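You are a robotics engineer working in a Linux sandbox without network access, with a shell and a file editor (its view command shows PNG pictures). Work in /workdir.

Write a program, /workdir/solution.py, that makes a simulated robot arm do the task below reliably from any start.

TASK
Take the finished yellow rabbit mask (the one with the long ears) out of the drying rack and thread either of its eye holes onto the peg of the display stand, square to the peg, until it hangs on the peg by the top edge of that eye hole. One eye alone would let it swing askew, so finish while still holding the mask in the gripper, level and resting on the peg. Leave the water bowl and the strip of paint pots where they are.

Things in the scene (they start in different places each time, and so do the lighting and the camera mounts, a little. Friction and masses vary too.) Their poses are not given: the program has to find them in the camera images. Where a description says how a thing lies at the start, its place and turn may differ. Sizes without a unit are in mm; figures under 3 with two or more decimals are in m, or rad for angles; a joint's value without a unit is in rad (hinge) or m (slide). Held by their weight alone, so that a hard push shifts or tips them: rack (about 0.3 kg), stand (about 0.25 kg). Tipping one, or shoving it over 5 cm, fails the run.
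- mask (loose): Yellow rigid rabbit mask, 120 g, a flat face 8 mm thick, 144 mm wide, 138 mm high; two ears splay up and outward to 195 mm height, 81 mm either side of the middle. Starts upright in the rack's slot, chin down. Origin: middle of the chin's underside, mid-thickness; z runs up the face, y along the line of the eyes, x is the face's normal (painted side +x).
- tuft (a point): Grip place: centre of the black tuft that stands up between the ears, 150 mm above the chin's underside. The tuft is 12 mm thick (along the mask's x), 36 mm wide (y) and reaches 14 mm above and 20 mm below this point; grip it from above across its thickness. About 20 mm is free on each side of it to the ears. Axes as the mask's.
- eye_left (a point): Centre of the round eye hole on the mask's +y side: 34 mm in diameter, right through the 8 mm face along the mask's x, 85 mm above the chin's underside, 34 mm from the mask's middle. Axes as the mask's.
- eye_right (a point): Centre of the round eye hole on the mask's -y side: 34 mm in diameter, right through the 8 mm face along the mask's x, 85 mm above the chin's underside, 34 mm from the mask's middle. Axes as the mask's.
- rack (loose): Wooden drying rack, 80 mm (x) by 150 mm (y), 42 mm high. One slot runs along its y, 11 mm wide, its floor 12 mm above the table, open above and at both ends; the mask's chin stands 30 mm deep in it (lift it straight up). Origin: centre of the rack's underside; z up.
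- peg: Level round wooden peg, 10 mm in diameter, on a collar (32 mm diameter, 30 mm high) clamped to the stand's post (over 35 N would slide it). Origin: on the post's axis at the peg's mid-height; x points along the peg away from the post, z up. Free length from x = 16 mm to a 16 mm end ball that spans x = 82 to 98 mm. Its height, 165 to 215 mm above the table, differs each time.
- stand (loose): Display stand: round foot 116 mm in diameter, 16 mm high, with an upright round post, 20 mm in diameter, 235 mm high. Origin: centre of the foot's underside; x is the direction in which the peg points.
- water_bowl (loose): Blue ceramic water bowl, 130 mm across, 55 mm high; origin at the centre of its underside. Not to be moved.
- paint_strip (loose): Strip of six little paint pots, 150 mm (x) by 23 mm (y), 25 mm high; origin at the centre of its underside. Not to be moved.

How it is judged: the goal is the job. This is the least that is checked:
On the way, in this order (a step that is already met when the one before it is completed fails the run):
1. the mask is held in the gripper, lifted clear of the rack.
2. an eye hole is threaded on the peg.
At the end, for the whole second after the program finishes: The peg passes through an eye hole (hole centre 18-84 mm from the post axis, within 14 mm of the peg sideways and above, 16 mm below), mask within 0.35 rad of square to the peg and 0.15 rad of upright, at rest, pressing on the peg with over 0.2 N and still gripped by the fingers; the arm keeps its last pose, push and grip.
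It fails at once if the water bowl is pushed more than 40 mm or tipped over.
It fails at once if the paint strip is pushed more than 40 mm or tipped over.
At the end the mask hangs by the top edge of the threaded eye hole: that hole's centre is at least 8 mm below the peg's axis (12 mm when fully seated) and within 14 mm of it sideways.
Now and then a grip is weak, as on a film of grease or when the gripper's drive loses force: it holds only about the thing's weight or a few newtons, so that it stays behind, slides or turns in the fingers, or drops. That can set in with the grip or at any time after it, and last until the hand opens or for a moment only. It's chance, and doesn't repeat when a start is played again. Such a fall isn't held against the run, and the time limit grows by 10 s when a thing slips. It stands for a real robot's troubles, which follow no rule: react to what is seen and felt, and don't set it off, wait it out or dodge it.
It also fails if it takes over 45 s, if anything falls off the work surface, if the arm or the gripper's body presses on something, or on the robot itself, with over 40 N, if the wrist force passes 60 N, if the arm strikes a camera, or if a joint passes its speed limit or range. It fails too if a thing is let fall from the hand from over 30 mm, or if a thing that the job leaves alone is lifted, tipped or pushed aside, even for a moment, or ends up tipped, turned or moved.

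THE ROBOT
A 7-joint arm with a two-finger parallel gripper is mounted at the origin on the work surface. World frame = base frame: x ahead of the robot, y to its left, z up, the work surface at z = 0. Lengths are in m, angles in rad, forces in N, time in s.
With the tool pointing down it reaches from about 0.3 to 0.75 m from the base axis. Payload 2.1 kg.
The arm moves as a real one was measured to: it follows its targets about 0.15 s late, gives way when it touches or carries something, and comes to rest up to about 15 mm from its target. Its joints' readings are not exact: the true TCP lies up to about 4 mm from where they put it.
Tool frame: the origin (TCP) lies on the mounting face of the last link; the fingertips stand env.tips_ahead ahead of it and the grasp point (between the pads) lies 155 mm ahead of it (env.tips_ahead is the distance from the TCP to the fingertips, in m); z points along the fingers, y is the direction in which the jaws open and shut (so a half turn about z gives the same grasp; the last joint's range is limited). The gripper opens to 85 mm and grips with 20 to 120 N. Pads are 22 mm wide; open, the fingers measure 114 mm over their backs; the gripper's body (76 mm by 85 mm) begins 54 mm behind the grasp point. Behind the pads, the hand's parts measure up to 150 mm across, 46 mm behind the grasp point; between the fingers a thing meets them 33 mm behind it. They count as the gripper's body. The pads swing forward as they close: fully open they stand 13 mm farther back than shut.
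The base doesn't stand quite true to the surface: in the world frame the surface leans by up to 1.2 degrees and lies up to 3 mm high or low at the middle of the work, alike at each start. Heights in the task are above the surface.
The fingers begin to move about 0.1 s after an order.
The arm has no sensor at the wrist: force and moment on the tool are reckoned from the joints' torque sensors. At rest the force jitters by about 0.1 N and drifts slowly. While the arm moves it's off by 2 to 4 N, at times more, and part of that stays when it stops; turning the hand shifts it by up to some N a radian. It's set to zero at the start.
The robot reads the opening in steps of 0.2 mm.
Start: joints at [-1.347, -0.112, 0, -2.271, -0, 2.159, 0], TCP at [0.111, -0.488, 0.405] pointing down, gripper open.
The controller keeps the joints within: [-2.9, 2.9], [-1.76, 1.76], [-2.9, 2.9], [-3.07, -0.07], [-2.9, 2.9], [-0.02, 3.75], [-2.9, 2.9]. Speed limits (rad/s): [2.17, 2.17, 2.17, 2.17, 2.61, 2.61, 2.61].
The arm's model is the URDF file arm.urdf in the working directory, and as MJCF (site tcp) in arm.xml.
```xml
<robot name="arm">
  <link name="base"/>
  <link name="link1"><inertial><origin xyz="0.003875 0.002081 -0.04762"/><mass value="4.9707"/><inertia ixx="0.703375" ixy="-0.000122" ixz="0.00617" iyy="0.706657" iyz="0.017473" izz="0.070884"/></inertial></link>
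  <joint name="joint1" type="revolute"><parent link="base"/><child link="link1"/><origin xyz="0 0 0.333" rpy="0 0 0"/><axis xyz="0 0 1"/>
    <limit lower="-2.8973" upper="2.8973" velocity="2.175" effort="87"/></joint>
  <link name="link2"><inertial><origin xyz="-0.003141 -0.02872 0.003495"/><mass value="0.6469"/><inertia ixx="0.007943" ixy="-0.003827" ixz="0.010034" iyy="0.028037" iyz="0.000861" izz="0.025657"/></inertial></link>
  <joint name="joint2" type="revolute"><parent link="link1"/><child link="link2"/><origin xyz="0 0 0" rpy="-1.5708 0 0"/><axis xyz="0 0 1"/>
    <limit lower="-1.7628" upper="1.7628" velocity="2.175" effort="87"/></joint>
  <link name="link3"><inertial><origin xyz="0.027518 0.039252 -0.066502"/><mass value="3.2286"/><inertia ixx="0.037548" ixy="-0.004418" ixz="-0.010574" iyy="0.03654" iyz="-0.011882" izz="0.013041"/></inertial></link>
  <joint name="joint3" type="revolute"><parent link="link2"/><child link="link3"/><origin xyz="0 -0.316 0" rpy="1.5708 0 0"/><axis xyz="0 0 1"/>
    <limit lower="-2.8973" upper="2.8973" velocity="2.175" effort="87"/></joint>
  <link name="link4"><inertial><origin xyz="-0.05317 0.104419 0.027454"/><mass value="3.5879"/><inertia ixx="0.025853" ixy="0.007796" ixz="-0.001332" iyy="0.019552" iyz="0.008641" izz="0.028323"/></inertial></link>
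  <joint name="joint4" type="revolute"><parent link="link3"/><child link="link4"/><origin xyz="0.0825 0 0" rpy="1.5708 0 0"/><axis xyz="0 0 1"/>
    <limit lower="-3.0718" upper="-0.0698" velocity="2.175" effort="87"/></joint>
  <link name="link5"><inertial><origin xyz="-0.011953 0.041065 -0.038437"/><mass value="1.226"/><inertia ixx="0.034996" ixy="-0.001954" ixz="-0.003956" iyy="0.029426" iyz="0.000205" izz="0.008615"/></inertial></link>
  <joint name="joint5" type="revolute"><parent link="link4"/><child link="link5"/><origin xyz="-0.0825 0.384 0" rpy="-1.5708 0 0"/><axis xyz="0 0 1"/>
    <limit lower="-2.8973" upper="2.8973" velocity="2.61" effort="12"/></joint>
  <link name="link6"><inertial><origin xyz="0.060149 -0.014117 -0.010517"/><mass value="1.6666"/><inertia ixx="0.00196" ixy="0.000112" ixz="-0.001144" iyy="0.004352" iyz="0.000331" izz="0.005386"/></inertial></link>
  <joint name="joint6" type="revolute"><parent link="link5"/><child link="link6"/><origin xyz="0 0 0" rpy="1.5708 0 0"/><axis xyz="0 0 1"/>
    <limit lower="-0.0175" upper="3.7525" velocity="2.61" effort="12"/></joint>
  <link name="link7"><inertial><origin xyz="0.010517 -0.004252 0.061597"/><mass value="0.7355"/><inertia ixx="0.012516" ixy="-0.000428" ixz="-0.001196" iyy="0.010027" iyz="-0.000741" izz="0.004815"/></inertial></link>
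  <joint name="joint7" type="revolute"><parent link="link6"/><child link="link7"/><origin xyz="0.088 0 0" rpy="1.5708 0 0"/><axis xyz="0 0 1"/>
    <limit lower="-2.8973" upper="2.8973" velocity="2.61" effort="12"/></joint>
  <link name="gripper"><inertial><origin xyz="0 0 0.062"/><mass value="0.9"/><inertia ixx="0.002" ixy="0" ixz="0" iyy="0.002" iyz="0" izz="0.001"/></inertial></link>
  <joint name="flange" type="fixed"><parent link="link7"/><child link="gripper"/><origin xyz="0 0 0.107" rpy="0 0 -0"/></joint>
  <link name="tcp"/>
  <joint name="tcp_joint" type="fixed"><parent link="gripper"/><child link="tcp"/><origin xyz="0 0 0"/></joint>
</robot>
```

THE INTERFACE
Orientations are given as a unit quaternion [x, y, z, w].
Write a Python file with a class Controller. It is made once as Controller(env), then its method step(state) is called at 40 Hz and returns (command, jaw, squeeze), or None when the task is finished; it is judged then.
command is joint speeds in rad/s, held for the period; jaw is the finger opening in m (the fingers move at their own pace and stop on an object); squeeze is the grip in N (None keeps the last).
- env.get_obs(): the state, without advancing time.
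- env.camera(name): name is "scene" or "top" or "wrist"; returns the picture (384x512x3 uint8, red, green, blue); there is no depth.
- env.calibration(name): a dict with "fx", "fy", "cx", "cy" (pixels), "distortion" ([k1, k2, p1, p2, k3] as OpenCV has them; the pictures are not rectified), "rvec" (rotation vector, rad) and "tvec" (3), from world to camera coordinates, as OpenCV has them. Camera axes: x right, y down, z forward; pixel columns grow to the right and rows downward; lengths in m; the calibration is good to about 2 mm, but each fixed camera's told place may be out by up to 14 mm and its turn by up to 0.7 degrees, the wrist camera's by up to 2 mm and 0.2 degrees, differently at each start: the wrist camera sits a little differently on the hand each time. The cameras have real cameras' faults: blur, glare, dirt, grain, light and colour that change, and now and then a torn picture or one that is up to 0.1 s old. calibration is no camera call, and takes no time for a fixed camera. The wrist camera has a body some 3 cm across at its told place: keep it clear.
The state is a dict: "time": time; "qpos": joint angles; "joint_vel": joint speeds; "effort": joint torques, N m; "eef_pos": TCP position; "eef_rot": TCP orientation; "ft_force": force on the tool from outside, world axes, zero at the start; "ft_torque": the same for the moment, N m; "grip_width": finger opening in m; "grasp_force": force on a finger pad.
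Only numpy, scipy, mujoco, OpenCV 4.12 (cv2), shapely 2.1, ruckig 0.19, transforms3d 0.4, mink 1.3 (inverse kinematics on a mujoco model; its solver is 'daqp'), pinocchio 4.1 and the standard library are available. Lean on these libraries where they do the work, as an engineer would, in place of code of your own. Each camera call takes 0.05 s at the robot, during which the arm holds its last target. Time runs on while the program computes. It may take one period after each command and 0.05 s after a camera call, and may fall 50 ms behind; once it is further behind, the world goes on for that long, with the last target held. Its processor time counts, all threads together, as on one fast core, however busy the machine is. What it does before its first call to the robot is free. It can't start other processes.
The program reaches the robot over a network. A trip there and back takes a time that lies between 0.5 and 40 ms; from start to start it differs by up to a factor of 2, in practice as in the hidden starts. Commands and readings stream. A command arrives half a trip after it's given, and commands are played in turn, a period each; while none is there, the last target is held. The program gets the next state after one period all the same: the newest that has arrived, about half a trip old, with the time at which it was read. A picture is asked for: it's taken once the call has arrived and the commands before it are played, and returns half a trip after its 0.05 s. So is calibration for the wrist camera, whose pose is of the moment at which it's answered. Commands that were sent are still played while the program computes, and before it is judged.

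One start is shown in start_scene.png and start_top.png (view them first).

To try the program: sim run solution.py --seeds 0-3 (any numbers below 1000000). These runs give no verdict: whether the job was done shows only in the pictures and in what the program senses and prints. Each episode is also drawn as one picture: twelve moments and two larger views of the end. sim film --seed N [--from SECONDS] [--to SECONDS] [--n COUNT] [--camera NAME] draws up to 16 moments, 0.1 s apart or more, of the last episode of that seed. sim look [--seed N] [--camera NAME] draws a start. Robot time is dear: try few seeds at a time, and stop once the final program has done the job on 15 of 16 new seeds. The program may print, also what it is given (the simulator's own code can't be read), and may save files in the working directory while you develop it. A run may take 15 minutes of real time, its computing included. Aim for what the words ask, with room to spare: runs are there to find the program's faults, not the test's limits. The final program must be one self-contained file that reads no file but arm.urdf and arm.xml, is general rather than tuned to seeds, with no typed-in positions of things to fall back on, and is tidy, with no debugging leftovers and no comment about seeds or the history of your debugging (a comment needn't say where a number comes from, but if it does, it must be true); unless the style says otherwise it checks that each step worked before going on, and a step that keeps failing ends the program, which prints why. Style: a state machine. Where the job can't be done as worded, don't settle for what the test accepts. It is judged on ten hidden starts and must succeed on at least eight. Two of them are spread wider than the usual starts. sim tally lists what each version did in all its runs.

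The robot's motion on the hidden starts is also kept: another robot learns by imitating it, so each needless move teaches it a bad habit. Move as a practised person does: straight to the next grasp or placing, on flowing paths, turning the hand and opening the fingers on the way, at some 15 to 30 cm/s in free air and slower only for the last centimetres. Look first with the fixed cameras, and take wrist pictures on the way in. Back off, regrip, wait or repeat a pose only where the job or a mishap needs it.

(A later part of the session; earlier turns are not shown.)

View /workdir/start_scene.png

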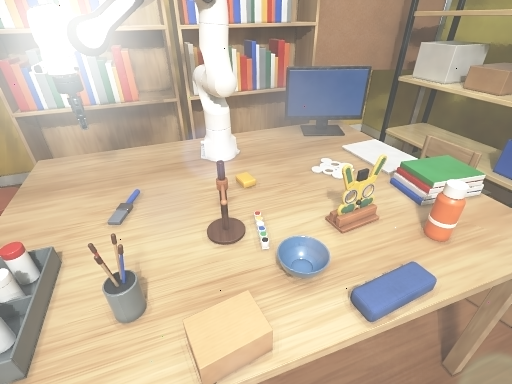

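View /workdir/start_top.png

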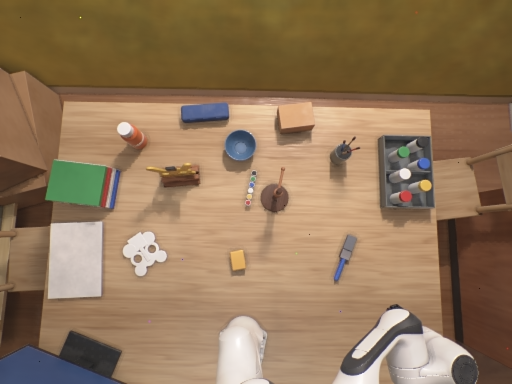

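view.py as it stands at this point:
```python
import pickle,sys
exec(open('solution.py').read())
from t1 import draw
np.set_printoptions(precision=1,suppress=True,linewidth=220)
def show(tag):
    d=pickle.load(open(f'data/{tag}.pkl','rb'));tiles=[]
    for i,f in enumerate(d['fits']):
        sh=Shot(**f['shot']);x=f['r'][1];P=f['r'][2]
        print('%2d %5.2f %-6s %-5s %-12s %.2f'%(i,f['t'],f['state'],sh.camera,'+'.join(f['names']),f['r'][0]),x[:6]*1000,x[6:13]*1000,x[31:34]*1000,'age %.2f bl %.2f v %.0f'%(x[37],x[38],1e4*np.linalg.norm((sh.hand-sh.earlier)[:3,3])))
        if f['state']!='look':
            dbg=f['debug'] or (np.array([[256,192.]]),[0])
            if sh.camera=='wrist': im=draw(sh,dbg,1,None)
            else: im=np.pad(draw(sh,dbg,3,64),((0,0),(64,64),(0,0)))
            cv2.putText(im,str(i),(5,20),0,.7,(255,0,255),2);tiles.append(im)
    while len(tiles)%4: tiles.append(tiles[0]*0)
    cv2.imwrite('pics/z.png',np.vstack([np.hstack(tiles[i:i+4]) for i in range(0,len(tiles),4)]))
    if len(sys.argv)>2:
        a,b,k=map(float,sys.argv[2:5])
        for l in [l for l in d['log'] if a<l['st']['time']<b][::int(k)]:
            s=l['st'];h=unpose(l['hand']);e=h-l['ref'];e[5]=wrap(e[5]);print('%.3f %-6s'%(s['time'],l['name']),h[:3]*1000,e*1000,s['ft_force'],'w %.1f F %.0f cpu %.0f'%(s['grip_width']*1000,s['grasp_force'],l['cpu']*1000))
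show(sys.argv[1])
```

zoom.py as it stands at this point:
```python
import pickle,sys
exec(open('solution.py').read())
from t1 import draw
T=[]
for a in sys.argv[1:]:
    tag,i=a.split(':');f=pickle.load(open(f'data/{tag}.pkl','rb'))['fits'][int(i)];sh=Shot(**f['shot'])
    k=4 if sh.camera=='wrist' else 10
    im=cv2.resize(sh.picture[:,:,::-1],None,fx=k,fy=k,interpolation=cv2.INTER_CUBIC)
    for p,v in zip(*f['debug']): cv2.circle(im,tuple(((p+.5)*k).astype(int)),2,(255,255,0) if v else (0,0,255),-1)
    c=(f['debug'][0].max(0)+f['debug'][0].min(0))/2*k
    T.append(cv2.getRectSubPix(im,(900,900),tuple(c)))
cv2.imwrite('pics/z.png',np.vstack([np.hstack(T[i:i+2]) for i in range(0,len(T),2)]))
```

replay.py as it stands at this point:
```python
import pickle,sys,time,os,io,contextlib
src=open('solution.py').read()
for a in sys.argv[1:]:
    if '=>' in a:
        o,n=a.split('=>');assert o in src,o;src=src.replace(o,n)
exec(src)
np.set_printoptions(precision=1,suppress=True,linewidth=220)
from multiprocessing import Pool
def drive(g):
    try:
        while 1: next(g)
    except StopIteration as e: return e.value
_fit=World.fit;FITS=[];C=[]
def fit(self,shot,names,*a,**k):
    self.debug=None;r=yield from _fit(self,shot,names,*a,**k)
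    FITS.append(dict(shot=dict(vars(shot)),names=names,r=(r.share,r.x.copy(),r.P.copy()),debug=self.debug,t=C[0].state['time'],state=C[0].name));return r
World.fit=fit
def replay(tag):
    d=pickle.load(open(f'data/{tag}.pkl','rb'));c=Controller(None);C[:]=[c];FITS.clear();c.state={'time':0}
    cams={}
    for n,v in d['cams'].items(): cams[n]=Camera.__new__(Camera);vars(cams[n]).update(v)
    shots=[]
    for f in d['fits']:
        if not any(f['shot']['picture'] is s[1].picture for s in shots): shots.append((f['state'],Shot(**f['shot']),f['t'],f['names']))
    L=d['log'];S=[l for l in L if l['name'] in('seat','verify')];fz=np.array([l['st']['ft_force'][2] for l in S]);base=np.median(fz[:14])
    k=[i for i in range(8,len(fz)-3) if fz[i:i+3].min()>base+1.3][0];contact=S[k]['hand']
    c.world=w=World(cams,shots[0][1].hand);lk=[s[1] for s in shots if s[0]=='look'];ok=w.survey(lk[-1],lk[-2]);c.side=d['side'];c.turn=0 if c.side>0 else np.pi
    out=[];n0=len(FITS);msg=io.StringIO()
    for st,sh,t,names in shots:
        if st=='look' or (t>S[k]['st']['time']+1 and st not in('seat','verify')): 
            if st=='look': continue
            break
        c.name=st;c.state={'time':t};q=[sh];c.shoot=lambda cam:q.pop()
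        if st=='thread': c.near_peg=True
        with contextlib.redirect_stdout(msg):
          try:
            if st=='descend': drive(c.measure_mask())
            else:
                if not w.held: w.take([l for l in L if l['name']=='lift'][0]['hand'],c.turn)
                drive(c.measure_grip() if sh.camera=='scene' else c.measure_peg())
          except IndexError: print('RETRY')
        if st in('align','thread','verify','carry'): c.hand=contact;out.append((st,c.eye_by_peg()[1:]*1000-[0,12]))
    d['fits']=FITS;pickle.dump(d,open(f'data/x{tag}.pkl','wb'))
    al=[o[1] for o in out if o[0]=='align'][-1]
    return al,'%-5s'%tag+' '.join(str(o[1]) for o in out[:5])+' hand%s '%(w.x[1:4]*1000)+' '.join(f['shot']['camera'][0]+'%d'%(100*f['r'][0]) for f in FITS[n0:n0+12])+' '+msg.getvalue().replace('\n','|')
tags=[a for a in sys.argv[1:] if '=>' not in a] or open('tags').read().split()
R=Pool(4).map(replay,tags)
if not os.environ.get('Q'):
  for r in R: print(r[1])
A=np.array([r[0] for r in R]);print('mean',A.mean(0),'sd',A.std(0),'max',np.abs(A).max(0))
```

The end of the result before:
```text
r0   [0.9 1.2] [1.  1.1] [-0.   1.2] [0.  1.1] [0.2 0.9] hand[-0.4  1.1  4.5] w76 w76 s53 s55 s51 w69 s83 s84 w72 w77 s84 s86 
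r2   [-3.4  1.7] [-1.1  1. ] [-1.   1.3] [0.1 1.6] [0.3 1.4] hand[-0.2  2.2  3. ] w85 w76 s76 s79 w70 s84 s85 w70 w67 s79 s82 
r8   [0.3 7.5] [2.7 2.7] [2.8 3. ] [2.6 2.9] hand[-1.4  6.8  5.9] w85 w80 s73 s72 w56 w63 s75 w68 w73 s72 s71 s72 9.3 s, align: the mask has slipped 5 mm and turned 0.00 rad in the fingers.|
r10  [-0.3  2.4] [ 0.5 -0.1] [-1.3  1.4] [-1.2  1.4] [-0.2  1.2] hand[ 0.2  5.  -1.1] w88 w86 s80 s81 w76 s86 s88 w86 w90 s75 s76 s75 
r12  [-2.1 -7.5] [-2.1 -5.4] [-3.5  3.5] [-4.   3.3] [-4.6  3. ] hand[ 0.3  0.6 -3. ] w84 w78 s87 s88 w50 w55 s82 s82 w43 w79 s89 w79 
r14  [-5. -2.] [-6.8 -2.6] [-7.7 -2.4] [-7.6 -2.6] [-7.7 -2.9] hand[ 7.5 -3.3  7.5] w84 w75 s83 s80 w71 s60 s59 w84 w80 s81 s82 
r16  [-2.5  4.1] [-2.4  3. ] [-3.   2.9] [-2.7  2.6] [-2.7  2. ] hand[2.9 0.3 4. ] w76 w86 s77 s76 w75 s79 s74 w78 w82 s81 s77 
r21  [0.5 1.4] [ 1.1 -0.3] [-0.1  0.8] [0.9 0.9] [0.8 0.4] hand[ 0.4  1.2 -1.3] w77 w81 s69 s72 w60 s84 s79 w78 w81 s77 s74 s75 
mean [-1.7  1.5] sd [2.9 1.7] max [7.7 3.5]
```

```bash
cd /workdir; export OMP_NUM_THREADS=1; python - <<'E'
s=open('replay.py').read()
s=s.replace("out.append((st,c.eye_by_peg()[1:]*1000-[0,12]))","e=c.eye_by_peg()[1:]*1000;out.append((st,np.array([e[0],np.hypot(*e)-12])))")
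open('replay.py','w').write(s)
E
cat > ages.py <<'E'
import pickle,numpy as np,collections
A=collections.defaultdict(list)
for t in open('tags').read().split():
    for f in pickle.load(open(f'data/x{t}.pkl','rb'))['fits']:
        s,x,P=f['r'];A[f['state'],f['shot']['camera'],f['names'][0]].append((x[37],P[37,37]**.5,x[38]))
np.set_printoptions(precision=2,suppress=True,linewidth=220)
for k,v in A.items(): v=np.array(v);print(k,'age',v[:,0].mean().round(2),v[:,0].std().round(2),'sig',v[:,1].mean().round(2),'bloom',v[:,2].mean().round(2),v[:,2].std().round(2))
E
python replay.py | tail -1; python ages.py; export Q=1
for o in "np.repeat([0.003, 0.003], 3)=>np.repeat([0.001, 0.001], 3)" "np.repeat([0.003, 0.003], 3)=>np.repeat([0.006, 0.006], 3)" "self.AGE, 0, 0.4=>self.AGE, 0.2, 0.4" "self.AGE, 0, 0.4=>self.AGE, 0.2, 0.15" "self.BLOOM, 0, 0.5=>self.BLOOM, 0, 1.5" "60 / len(H)=>20 / len(H)"; do echo $o; python replay.py "$o"; done; python view.py xr8 >/dev/null; python view.py xr12 | tail -14
```

View /workdir/pics/z.png

```text
mean [-1.7  2. ] sd [2.9 1.2] max [7.7 3.9]
('look', 'top', 'stand') age 0.0 0.0 sig 0.4 bloom 0.01 0.09
('look', 'scene', 'stand') age 0.0 0.0 sig 0.4 bloom -0.37 0.08
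('look', 'top', 'peg') age 0.0 0.0 sig 0.4 bloom -0.1 0.25
('look', 'scene', 'peg') age 0.0 0.0 sig 0.4 bloom -0.22 0.21
('look', 'scene', 'mask') age 0.0 0.0 sig 0.4 bloom -0.08 0.14
('descend', 'wrist', 'mask') age -0.08 0.12 sig 0.27 bloom 0.18 0.39
('lift', 'scene', 'mask') age -0.02 0.03 sig 0.24 bloom 0.03 0.09
('carry', 'wrist', 'stand') age 0.01 0.18 sig 0.29 bloom 0.04 0.25
('align', 'scene', 'mask') age 0.01 0.09 sig 0.34 bloom 0.11 0.05
('align', 'wrist', 'stand') age -0.05 0.11 sig 0.31 bloom -0.05 0.38
('thread', 'wrist', 'stand') age 0.06 0.08 sig 0.15 bloom -0.09 0.33
('verify', 'scene', 'mask') age -0.0 0.0 sig 0.4 bloom 0.11 0.09
('seat', 'scene', 'mask') age 0.01 0.02 sig 0.39 bloom 0.11 0.06
('align', 'scene', 'stand') age 0.0 0.0 sig 0.4 bloom -0.2 0.0
np.repeat([0.003, 0.003], 3)=>np.repeat([0.001, 0.001], 3)
mean [-2.   1.2] sd [2.6 1. ] max [7.6 3.6]
np.repeat([0.003, 0.003], 3)=>np.repeat([0.006, 0.006], 3)
mean [-1.6  1. ] sd [3.2 1.4] max [7.9 3. ]
self.AGE, 0, 0.4=>self.AGE, 0.2, 0.4
mean [-2.2  1.2] sd [2.2 1.8] max [6.  4.4]
self.AGE, 0, 0.4=>self.AGE, 0.2, 0.15
mean [-2.3  0.8] sd [2.6 1.2] max [8.  3.5]
self.BLOOM, 0, 0.5=>self.BLOOM, 0, 1.5
mean [-1.4  1.4] sd [3.4 1.6] max [9.5 4.2]
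60 / len(H)=>20 / len(H)
mean [-1.7  1.2] sd [2.8 5.3] max [ 8.6 10.6]
 9  2.57 descend wrist mask         0.81 [ 486.8 -288.5  160.9    1.9    2.7 -425.8] [ 392.7  331.5   -0.9    1.8   -2.8 -242.2  169.9] [-0.4  1.7 -0.1] age -0.12 bl 0.10 v 97
10  2.88 descend wrist mask         0.81 [ 486.5 -288.9  160.8    1.5    1.  -424. ] [ 392.6  331.2   -0.9    1.8   -2.8 -242.1  169.9] [-0.6  1.8 -0. ] age -0.05 bl 0.06 v 71
11  4.83 lift   scene mask         0.88 [-0.   0.5  1.1  5.7 -0.4 -0.4] [ 392.4  331.    -0.8    1.8   -2.7 -241.9  170. ] [-0.7  1.9 -0.1] age 0.04 bl 0.05 v 167
12  4.83 lift   scene mask         0.89 [-0.  -0.2  1.9  2.4 -0.3 -0.3] [ 392.3  330.7   -0.9    1.8   -2.7 -241.8  170. ] [-0.7  2.  -0.1] age 0.09 bl 0.05 v 167
13  7.73 carry  wrist stand+peg    0.52 [-0.  -0.2  1.9  2.6 -0.5 -0.3] [ 393.1  332.5   -1.2    4.1   -3.3 -233.9  168.5] [-1.4  1.2  0.2] age 0.18 bl -0.04 v 103
14  7.73 carry  wrist stand+peg    0.48 [-0.  -0.2  1.9  2.3 -0.4 -0.3] [ 393.7  334.2   -1.1   -0.6   -6.6 -162.6  173.1] [-0.8  1.7 -0. ] age 0.07 bl -0.10 v 103
15  8.06 align  scene mask         0.80 [-0.  -0.4 -2.  -5.9 -0.9 -0.3] [ 393.2  332.5   -1.1    4.2   -3.6 -233.9  168.3] [-1.4  1.1 -0.1] age 0.02 bl 0.08 v 55
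16  8.06 align  scene mask         0.81 [ 0.  -0.2  1.3  2.  -0.9 -0.4] [ 393.3  332.6   -0.7    4.5   -4.  -233.8  167.7] [-1.3  1.  -0.6] age 0.04 bl 0.10 v 55
17  8.39 align  wrist stand+peg    0.44 [ 0.  -0.2  1.2  2.  -1.  -0.5] [ 393.1  332.8   -0.9    4.2   -4.4 -234.7  167.3] [-1.2  0.9 -0.5] age -0.03 bl -0.15 v 25
18  8.39 align  wrist stand+peg    0.46 [ 0.  -0.2  1.3  1.9 -1.  -0.4] [ 393.   332.9   -0.8    4.4   -4.3 -228.2  172. ] [-1.3  1.  -0.6] age 0.00 bl -0.11 v 25
19  9.53 thread wrist stand+peg    0.57 [ 0.  -0.2  1.2  2.  -1.  -0.5] [ 393.1  332.8   -1.     4.8   -3.4 -233.7  167.5] [-1.2  0.9 -0.4] age 0.02 bl -0.14 v 56
20  9.53 thread wrist stand+peg    0.79 [ 0.  -0.2  1.1  1.6 -1.1 -0.5] [ 392.7  332.4   -1.4    3.3   -3.6 -323.8  178.6] [-1.2  1.  -0.2] age 0.01 bl 0.10 v 56
21 11.25 verify scene mask         0.75 [ 0.  -0.1 -1.4 -1.7 -1.5 -0.4] [ 392.7  332.4   -1.4    3.3   -3.6 -323.7  178.6] [-1.2  1.  -0.3] age 0.00 bl -0.01 v 0
22 11.25 verify scene mask         0.75 [ 0.  -0.3  0.8  1.1 -1.5 -0.5] [ 392.7  332.4   -1.4    3.3   -3.2 -323.9  178.7] [-1.1  0.9 -0.5] age -0.00 bl 0.03 v 0
```

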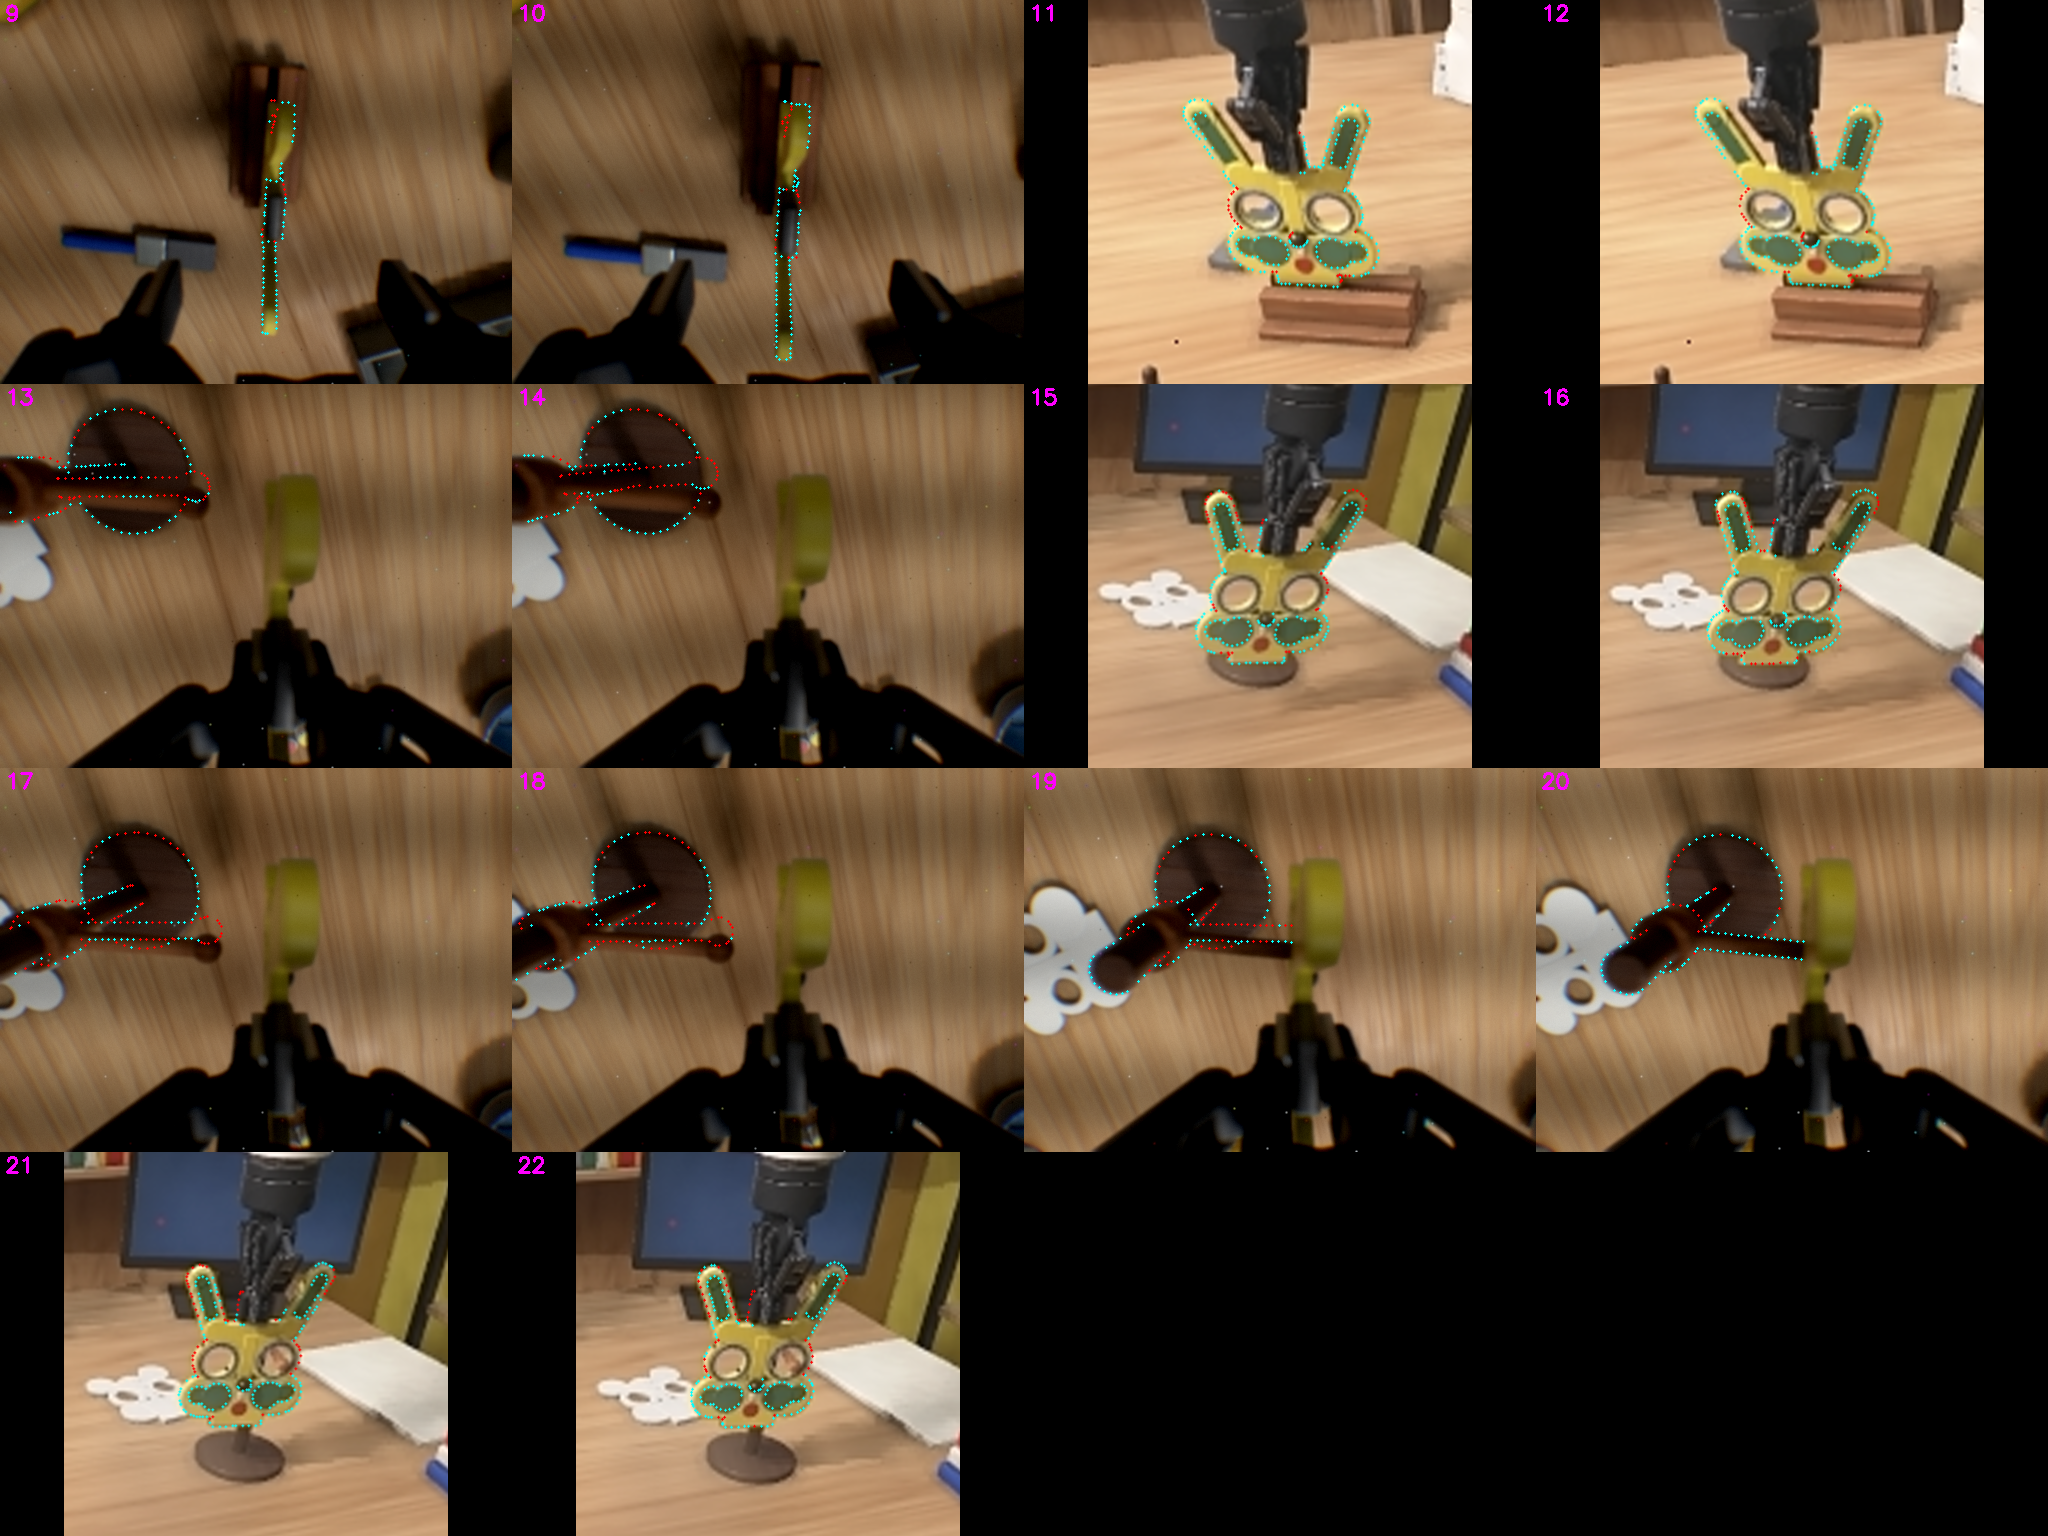

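```bash
cd /workdir; export OMP_NUM_THREADS=1; python replay.py >/dev/null; cat > avg.py <<'E'
import pickle
exec(open('solution.py').read())
acc=[]
Y,Z=np.meshgrid(np.arange(-100,100,.2),np.arange(60,-160,-.2));P=np.c_[np.full(Y.size,4),Y.ravel(),Z.ravel()]*MM
for t in open('tags').read().split():
    d=pickle.load(open(f'data/x{t}.pkl','rb'));cams={}
    for n,v in d['cams'].items(): cams[n]=Camera.__new__(Camera);vars(cams[n]).update(v)
    w=World(cams,np.eye(4));w.mount=d['mount'];w.held=True
    for f in d['fits']:
        if f['state'] in('align','verify','lift') and f['names']==['mask'] and f['r'][0]>.7:
            sh=Shot(**f['shot']);T=w.seen_from(sh,'mask',f['r'][1])
            if unit(inverse(T)[:3,3])[0]<.75: continue
            r=apply(T,P)@cams['scene'].matrix.T;uv=(r[:,:2]/r[:,2:]).reshape(*Y.shape,2).astype('f4')
            acc.append(cv2.remap(sh.picture[:,:,::-1],uv,None,cv2.INTER_CUBIC))
im=np.mean(acc,0).astype('u1');im2=im.copy();print(len(acc))
for s in (FACE,GREEN,TUFT,mirrored(disc(34,-65,17))):
    for p in shapely.get_parts(s):
        c=shapely.get_coordinates(p.exterior);cv2.polylines(im2,[np.c_[(c[:,0]+100)*5,(60-c[:,1])*5].astype('i4')],1,(255,255,0))
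cv2.imwrite('pics/z2.png',np.hstack([im,im2]))
E
python avg.py; python zoom.py xr8:9 xr10:10 xr16:10 xr21:10
```

View /workdir/pics/z2.png

View /workdir/pics/z.png

```text
31
```

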